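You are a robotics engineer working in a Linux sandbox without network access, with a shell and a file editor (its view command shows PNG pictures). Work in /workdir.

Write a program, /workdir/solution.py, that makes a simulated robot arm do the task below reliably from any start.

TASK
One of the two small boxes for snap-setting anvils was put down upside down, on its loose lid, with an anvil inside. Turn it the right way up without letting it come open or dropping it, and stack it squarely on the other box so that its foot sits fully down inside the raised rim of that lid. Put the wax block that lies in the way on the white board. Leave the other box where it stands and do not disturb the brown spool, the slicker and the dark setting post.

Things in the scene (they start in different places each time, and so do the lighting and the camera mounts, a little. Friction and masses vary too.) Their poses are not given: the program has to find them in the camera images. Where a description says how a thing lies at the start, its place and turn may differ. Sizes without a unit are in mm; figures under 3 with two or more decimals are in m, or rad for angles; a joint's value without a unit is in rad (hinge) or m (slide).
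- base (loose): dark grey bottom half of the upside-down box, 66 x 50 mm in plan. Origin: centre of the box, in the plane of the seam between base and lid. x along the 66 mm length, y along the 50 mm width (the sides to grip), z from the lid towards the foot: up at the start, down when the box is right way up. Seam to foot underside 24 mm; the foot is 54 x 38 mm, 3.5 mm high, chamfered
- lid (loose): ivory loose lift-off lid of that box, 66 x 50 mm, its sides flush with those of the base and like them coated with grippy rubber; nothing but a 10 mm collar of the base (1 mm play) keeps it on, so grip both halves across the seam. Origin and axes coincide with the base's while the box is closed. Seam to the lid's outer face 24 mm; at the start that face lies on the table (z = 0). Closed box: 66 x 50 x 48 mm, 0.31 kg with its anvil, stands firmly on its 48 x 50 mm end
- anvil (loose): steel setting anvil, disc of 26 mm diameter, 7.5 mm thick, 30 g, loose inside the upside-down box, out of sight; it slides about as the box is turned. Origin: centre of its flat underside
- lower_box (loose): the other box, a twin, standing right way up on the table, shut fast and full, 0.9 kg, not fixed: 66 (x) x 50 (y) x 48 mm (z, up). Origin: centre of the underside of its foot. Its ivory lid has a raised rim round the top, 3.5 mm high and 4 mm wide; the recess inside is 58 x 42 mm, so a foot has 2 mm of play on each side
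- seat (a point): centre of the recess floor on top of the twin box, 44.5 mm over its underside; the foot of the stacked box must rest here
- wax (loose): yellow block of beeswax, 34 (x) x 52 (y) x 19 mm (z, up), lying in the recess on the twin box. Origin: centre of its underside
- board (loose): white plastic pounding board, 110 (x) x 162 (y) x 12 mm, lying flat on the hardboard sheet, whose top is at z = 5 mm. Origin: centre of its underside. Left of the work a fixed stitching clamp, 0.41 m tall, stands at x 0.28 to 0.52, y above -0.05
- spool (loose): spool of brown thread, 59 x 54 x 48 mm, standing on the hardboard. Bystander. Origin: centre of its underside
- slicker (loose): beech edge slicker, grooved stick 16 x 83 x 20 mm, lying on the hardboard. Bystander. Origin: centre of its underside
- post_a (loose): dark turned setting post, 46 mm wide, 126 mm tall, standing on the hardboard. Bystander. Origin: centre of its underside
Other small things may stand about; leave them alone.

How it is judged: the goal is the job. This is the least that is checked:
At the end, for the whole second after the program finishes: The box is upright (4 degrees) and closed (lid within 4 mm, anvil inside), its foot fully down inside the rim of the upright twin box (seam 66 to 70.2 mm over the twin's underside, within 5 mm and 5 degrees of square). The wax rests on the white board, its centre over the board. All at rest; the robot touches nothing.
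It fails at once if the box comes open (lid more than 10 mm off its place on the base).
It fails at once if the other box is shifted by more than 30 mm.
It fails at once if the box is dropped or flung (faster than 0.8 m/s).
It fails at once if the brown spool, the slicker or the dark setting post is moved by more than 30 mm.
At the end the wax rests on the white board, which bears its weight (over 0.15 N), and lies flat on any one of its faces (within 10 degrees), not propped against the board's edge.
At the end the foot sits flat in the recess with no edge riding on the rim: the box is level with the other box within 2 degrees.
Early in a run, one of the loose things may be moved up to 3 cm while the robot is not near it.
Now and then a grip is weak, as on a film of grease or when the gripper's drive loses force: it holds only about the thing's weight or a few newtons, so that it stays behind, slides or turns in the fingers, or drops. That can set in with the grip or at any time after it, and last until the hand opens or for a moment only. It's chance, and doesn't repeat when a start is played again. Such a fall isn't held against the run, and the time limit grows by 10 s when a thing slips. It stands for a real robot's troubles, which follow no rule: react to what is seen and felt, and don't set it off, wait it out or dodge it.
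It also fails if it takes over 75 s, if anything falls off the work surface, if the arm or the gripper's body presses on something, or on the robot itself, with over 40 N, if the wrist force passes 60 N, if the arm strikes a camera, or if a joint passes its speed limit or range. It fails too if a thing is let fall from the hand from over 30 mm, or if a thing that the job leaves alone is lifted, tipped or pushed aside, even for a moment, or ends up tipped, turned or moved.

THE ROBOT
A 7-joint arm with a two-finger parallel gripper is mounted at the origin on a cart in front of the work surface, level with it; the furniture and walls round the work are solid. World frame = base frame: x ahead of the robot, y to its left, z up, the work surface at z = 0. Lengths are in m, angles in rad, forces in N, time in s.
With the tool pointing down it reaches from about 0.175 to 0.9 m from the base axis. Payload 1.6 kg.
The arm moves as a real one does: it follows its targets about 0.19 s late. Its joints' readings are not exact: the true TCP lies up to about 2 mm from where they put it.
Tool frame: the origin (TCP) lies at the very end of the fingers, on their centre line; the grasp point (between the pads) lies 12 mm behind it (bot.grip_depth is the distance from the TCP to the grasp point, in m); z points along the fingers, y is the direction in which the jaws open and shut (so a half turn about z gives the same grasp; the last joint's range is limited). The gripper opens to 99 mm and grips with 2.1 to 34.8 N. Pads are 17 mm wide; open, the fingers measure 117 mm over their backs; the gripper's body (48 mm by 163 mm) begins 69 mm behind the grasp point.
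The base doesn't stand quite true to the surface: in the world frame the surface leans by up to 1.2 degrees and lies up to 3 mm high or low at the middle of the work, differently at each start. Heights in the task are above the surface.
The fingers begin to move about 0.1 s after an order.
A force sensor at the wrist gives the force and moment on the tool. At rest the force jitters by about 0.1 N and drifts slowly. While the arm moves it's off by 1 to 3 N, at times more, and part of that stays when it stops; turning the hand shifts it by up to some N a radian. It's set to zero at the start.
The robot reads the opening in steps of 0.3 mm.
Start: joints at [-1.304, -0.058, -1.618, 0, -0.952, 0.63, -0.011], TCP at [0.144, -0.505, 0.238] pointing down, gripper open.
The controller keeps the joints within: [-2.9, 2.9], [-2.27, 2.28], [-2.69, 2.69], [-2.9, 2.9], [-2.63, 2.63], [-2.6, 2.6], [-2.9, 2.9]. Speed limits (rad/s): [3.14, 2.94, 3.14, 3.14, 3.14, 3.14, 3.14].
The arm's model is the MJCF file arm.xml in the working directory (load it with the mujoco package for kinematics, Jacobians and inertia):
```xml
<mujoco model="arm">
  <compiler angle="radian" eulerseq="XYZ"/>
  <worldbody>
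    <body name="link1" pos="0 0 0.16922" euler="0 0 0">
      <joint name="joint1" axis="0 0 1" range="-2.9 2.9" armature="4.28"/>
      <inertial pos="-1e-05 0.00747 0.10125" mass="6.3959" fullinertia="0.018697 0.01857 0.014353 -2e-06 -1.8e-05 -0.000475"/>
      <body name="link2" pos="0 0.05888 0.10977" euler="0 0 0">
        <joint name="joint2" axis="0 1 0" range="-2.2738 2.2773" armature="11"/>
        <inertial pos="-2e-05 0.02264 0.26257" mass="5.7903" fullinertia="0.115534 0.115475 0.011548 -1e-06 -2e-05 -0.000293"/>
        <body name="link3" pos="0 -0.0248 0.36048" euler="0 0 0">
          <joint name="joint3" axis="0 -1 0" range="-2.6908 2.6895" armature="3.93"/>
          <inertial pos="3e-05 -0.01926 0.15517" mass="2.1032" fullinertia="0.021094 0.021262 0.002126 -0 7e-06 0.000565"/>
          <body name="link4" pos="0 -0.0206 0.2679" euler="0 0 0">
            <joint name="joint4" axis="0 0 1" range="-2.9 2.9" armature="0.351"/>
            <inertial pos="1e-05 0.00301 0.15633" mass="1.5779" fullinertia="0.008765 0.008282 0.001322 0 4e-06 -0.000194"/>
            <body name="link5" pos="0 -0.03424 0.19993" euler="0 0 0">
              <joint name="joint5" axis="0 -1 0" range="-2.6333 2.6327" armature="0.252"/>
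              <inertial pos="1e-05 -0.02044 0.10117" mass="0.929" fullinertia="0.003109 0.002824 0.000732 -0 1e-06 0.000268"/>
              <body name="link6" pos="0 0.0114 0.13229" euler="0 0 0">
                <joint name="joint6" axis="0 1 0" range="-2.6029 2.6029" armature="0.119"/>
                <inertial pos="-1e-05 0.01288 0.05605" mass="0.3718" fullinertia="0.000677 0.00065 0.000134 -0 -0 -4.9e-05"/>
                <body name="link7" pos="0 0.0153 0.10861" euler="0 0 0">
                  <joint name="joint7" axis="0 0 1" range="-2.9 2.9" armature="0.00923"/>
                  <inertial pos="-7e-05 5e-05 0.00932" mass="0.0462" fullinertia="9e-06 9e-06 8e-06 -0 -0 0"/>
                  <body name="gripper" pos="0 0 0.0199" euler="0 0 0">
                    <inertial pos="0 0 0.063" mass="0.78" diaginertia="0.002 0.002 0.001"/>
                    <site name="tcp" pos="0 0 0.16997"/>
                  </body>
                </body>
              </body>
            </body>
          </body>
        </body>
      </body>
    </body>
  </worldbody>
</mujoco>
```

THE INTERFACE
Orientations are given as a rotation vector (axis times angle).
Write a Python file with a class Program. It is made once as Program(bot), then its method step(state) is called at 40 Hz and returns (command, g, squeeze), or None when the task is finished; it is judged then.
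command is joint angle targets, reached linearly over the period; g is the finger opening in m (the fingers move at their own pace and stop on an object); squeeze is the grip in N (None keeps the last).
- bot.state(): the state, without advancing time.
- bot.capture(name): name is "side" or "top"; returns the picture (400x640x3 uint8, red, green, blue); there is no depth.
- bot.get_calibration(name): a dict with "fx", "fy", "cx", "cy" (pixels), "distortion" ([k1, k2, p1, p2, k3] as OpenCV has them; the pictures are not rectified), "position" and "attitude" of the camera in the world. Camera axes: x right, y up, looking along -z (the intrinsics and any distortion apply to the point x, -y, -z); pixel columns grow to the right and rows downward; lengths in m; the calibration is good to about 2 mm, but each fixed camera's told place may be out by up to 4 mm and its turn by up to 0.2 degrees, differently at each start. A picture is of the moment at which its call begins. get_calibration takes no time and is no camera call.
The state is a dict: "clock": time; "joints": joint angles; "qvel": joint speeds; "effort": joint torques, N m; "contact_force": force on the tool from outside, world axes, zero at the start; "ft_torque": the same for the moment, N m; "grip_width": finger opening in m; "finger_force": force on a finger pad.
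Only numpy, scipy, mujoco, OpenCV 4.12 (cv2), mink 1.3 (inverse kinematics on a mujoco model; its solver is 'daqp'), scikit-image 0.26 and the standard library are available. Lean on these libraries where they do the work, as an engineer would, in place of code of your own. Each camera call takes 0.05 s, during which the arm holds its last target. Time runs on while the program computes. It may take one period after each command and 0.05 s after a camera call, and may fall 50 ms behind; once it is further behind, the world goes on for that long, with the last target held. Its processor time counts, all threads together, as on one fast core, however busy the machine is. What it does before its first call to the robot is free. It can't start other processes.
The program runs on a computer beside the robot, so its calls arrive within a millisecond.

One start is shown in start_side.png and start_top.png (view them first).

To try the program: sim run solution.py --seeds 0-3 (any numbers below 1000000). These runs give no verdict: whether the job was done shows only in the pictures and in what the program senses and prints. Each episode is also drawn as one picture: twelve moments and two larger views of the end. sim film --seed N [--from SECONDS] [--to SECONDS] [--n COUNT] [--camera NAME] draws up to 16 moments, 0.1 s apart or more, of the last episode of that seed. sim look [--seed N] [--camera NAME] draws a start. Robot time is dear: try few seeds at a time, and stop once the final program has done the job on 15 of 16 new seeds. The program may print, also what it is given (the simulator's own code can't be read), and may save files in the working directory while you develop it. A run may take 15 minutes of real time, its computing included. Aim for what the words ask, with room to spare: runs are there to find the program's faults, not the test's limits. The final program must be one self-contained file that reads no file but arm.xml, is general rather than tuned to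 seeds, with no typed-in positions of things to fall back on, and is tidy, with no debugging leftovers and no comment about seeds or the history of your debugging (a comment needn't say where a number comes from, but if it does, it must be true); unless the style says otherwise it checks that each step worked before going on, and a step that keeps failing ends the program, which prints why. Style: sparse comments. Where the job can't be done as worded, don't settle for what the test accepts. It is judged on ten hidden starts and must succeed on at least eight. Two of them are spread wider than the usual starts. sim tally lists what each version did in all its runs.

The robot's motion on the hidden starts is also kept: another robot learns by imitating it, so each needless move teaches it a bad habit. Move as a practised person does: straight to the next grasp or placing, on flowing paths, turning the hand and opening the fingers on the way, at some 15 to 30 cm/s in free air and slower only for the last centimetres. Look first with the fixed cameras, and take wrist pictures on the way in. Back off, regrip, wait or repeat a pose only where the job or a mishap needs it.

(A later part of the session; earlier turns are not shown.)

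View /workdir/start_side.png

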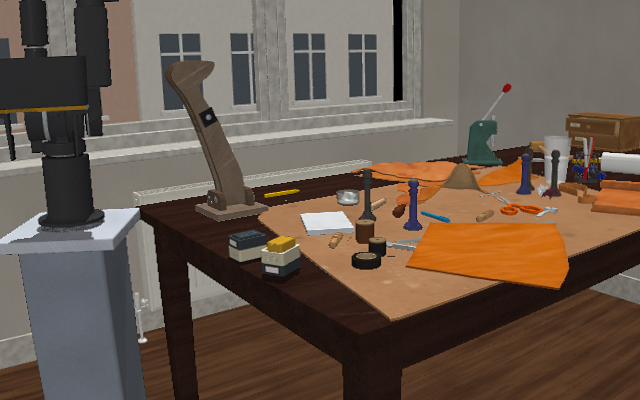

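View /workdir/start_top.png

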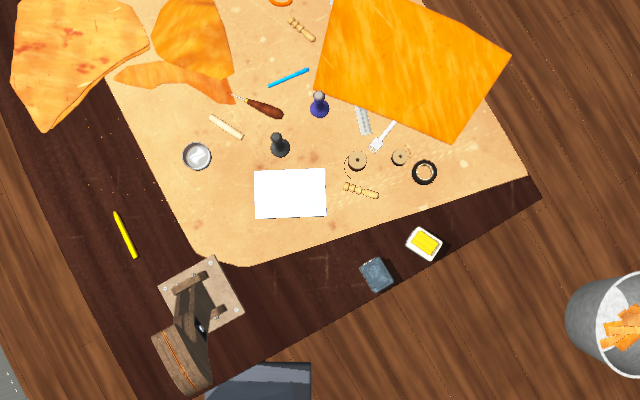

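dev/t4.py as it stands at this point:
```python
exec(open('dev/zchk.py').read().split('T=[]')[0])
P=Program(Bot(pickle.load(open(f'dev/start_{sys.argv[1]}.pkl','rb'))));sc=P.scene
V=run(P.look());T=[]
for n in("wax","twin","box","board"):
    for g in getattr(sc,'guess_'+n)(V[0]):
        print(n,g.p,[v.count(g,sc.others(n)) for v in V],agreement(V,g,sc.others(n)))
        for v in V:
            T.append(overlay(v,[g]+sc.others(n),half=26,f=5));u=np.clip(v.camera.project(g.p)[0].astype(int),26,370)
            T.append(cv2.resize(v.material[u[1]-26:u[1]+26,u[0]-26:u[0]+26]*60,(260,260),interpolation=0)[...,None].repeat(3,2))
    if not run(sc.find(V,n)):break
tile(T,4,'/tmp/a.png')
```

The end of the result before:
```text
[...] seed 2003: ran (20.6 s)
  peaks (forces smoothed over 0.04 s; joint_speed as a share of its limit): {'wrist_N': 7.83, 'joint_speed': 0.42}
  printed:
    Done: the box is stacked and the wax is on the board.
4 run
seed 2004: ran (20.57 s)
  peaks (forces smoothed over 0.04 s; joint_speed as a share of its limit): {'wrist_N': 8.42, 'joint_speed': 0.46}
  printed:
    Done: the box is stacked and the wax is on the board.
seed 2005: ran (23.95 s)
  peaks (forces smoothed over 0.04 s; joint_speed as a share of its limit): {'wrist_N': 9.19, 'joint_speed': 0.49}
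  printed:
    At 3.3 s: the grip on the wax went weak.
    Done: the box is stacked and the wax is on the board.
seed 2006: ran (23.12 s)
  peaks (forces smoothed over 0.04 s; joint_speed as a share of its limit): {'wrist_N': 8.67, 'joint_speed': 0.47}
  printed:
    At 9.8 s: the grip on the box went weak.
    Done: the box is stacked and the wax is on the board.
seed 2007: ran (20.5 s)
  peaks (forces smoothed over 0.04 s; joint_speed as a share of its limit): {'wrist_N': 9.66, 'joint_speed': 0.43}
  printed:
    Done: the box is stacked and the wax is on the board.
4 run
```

```bash
cd /workdir && cat > dev/ends.py <<'E'
import sys,glob,cv2,numpy as np,os
T=[]
for s in range(int(sys.argv[1]),int(sys.argv[2])+1):
    f=max(glob.glob(f'pics/film_*_{s}.png'),key=os.path.getmtime);im=cv2.imread(f)
    side=cv2.resize(im[845:1005,780:1020],None,fx=2.5,fy=2.5,interpolation=cv2.INTER_CUBIC);top=cv2.resize(im[790:1040,200:450],(400,400))
    t=np.hstack([top,side]);cv2.putText(t,str(s),(5,25),0,.9,(255,255,255),2);T.append(t)
cv2.imwrite('/tmp/a.png',np.vstack([np.hstack(T[i:i+2]) for i in range(0,len(T),2)]))
E
python dev/ends.py 2000 2007
```

View /tmp/a.png

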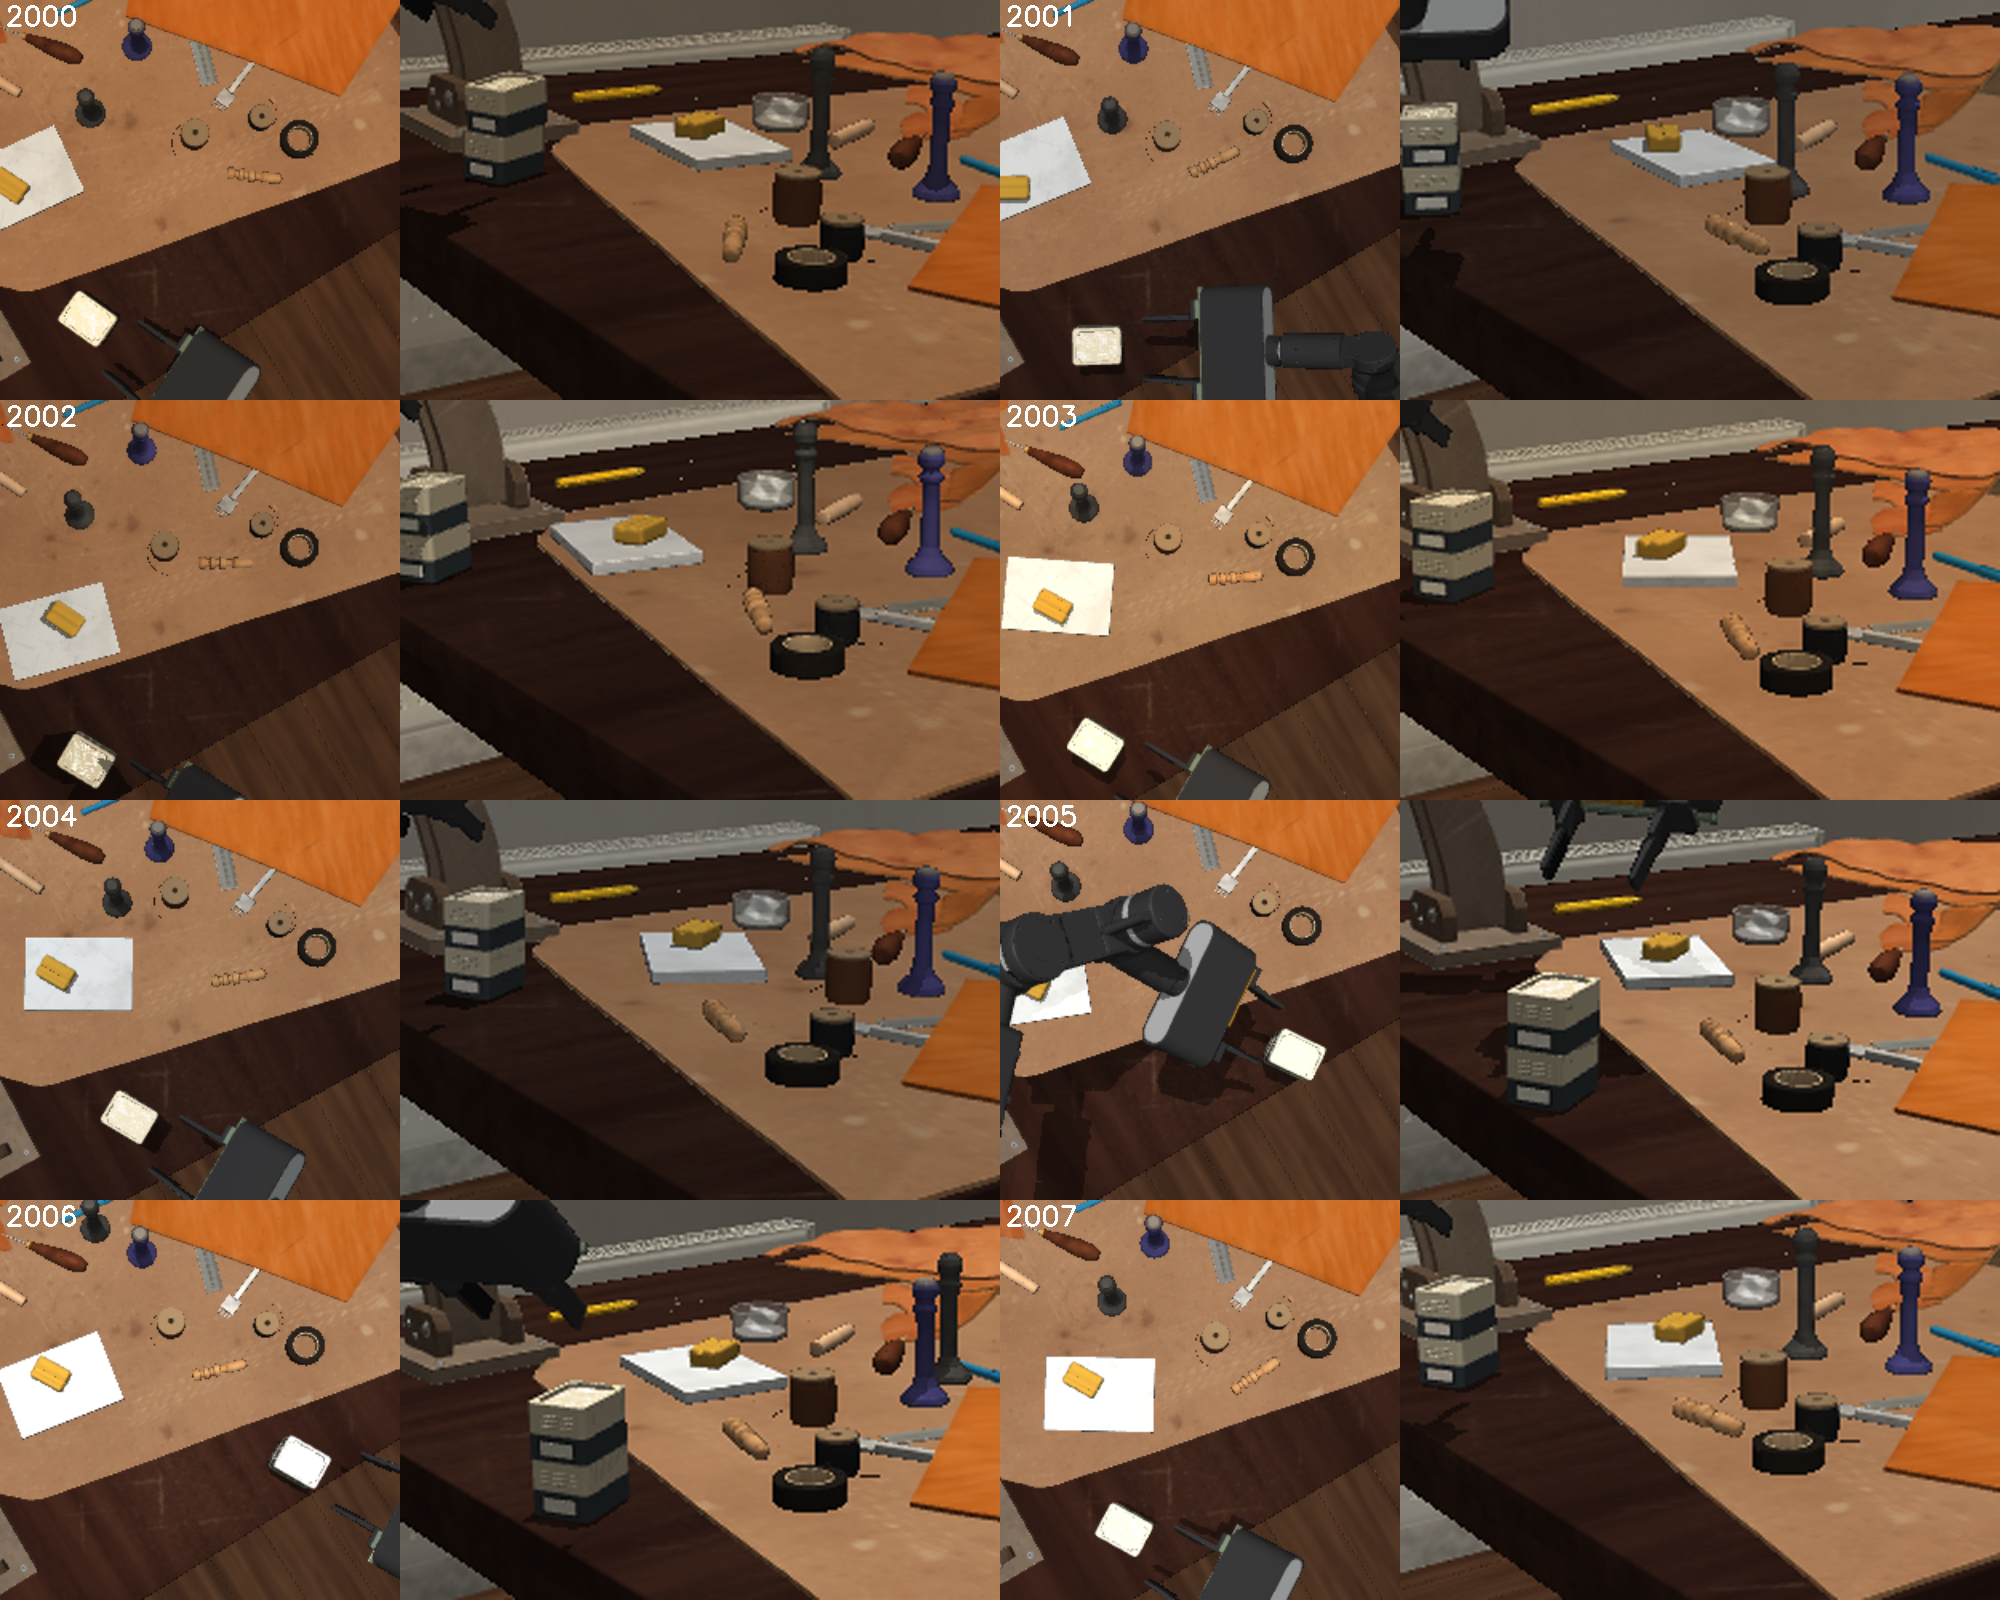

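```bash
cd /workdir && sim run solution.py --seeds 2008-2011 | grep -v drawn; sim run solution.py --seeds 2012-2015| grep -v drawn; python dev/ends.py 2008 2015
```

View /tmp/a.png

```text
seed 2008: ran (20.67 s)
  peaks (forces smoothed over 0.04 s; joint_speed as a share of its limit): {'wrist_N': 7.11, 'joint_speed': 0.49}
  printed:
    Done: the box is stacked and the wax is on the board.
seed 2009: ran (19.92 s)
  peaks (forces smoothed over 0.04 s; joint_speed as a share of its limit): {'wrist_N': 8.3, 'joint_speed': 0.51}
  printed:
    Done: the box is stacked and the wax is on the board.
seed 2010: ran (26.97 s)
  peaks (forces smoothed over 0.04 s; joint_speed as a share of its limit): {'wrist_N': 6.4, 'joint_speed': 0.52}
  printed:
    At 3.5 s: the grip on the wax went weak.
    At 17.8 s: the box stayed behind.
    Done: the box is stacked and the wax is on the board.
seed 2011: ran (25.55 s)
  peaks (forces smoothed over 0.04 s; joint_speed as a share of its limit): {'wrist_N': 7.34, 'joint_speed': 0.83}
  printed:
    At 10.8 s: the grip on the box went weak.
    Done: the box is stacked and the wax is on the board.
4 run
seed 2012: ran (21.72 s)
  peaks (forces smoothed over 0.04 s; joint_speed as a share of its limit): {'wrist_N': 8.62, 'joint_speed': 0.51}
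  printed:
    The foot met the rim; lining up again.
    Done: the box is stacked and the wax is on the board.
seed 2013: ran (22.8 s)
  peaks (forces smoothed over 0.04 s; joint_speed as a share of its limit): {'wrist_N': 6.69, 'joint_speed': 0.49}
  printed:
    At 9.2 s: the grip on the box went weak.
    Done: the box is stacked and the wax is on the board.
seed 2014: ran (22.82 s)
  peaks (forces smoothed over 0.04 s; joint_speed as a share of its limit): {'wrist_N': 8.97, 'joint_speed': 0.47}
  printed:
    At 3.4 s: the grip on the wax went weak.
    Done: the box is stacked and the wax is on the board.
seed 2015: ran (22.05 s)
  peaks (forces smoothed over 0.04 s; joint_speed as a share of its limit): {'wrist_N': 9.24, 'joint_speed': 0.53}
  printed:
    At 3.3 s: the grip on the wax went weak.
    Done: the box is stacked and the wax is on the board.
4 run
```

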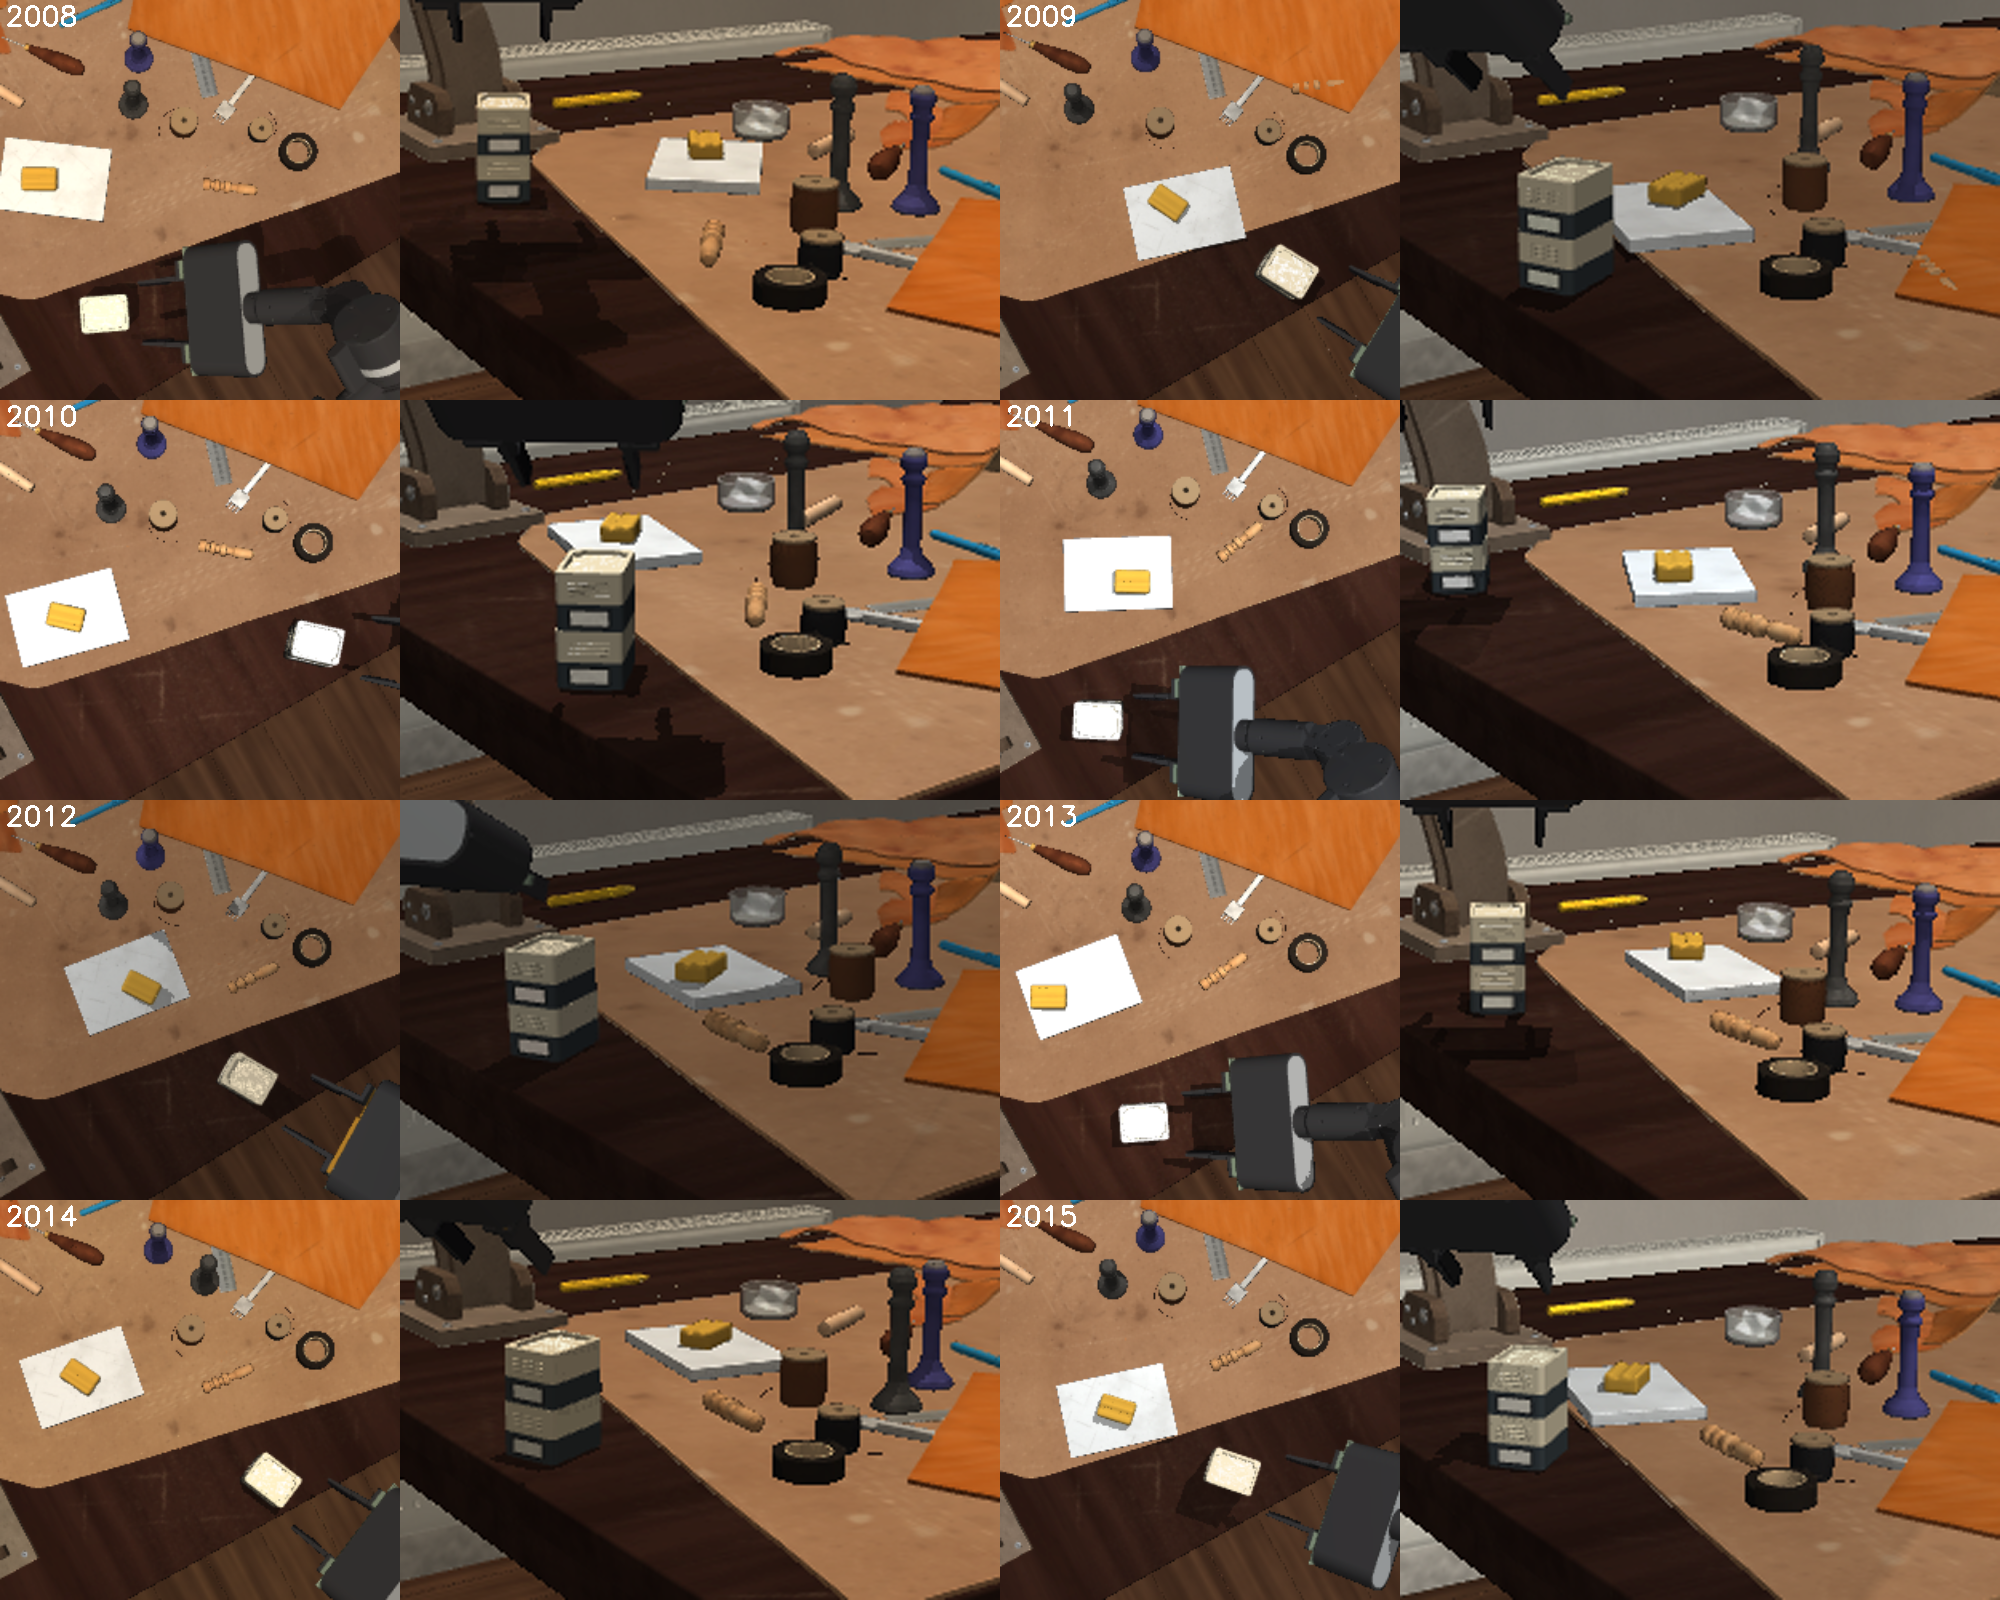

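```bash
cd /workdir && for s in $(seq 2000 2015); do sim film --seed $s --camera top --n 2 | grep -o '/workdir[^ ]*png'; done > /tmp/films.txt; head -3 /tmp/films.txt; python - <<'E'
import cv2,numpy as np
T=[]
for s,f in enumerate(open('/tmp/films.txt').read().split(),2000):
    im=cv2.imread(f);h,w=im.shape[:2]
    if s==2000:print(im.shape)
    a,b=im[:,:w//2],im[:,w//2:]
    d=cv2.absdiff(a,b).max(2)>35;o=(a*.6).astype('u1');o[d]=(0,255,0)
    o=cv2.resize(o,(480,360));cv2.putText(o,str(s),(5,350),0,.8,(255,255,255),2);T.append(o)
cv2.imwrite('/tmp/a.png',np.vstack([np.hstack(T[i:i+4]) for i in range(0,16,4)]))
E
sim tally | tail -25; md5sum solution.py
```

View /tmp/a.png

```text
/workdir/pics/part_0_2000.png
/workdir/pics/part_1_2001.png
/workdir/pics/part_2_2002.png
(450, 1200, 3)
versions 1-3: 27 runs
version 4, dev/wrap.py: 1 runs, on seeds 0; peak wrist force 9 N, highest fall 4 mm, largest shift of a thing to be left alone 0 mm
version 5, dev/wrap.py: 4 runs, on seeds 5-8; peak wrist force 24 N, highest fall 4 mm, largest shift of a thing to be left alone 0 mm
version 6, dev/wrap.py: 6 runs, on seeds 30-35; peak wrist force 13 N, highest fall 3 mm, largest shift of a thing to be left alone 0 mm
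version 7, dev/grab.py: 81 runs, on seeds 100-139,200-239,1002; peak wrist force 0 N, highest fall 0 mm, largest shift of a thing to be left alone 0 mm
version 8, dev/wrap.py: 2 runs, on seeds 32,34; peak wrist force 10 N, highest fall 2 mm, largest shift of a thing to be left alone 0 mm
version 9, dev/inj_rim.py: 1 runs, on seeds 40; peak wrist force 8 N, highest fall 2 mm, largest shift of a thing to be left alone 0 mm
version 10, dev/inj_wax.py: 2 runs, on seeds 41; peak wrist force 7 N, highest fall 36 mm, largest shift of a thing to be left alone 0 mm
version 11, dev/inj_turn.py: 2 runs, on seeds 42; peak wrist force 10 N, highest fall 673 mm, largest shift of a thing to be left alone 1 mm
version 12, dev/inj_carry.py: 1 runs, on seeds 43; peak wrist force 8 N, highest fall 37 mm, largest shift of a thing to be left alone 0 mm
version 13, solution.py: 4 runs, on seeds 1000-1003; peak wrist force 9 N, highest fall 2 mm, largest shift of a thing to be left alone 0 mm
version 14, dev/wrap.py: 4 runs, on seeds 44-45,1001-1002; peak wrist force 10 N, highest fall 4 mm, largest shift of a thing to be left alone 0 mm
version 15, solution.py as it stands: 16 runs, on seeds 2000-2015; peak wrist force 10 N, highest fall 4 mm, largest shift of a thing to be left alone 0 mm
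c2c3ad070d0317222b4dab466e5b8ae9  solution.py
```

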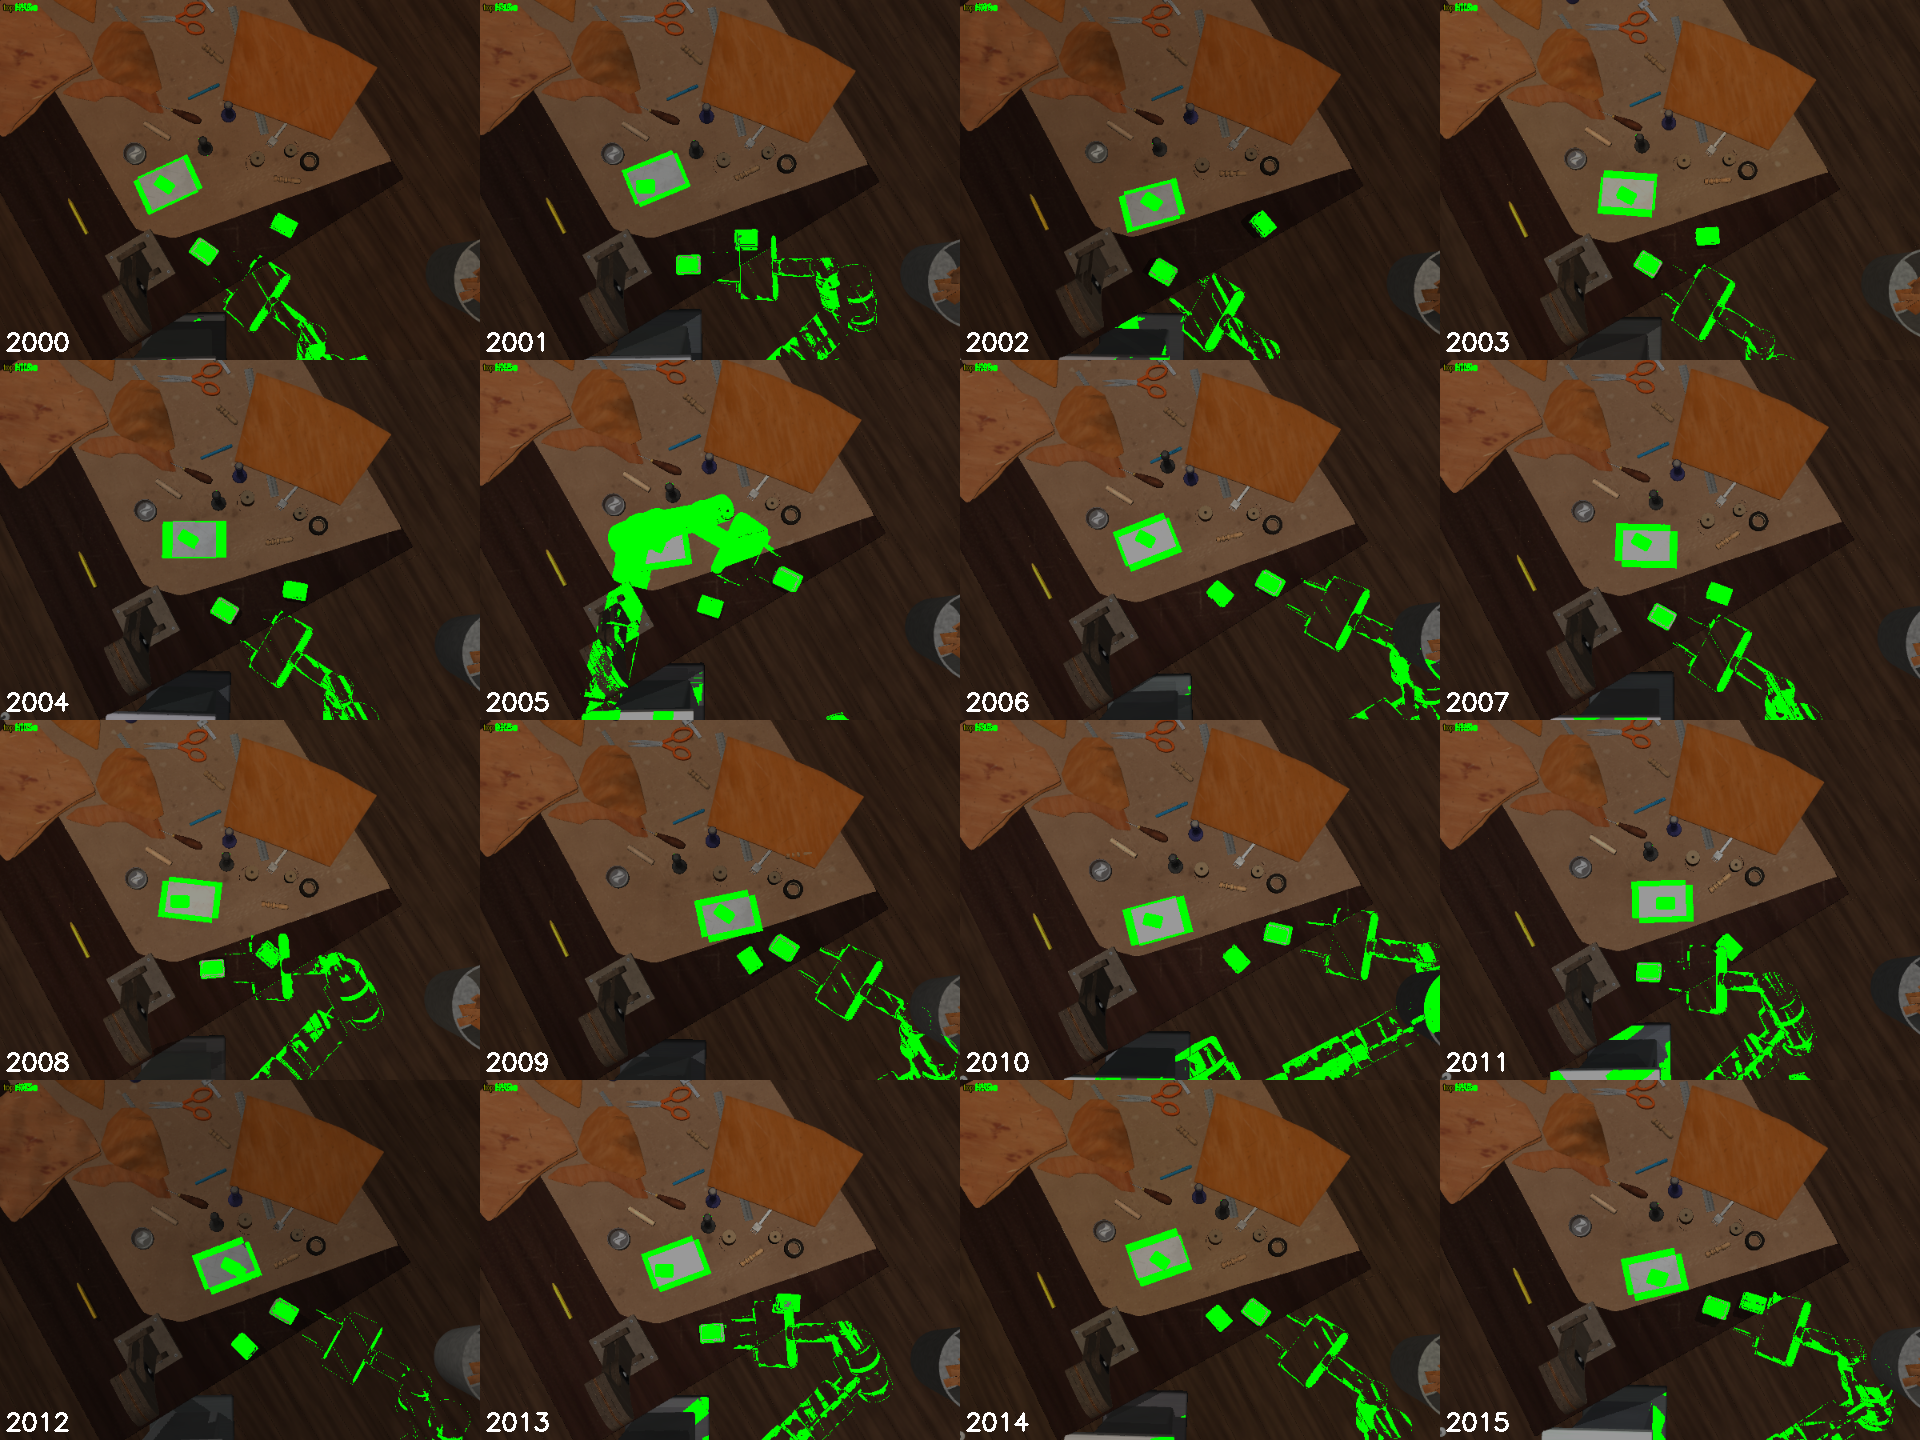

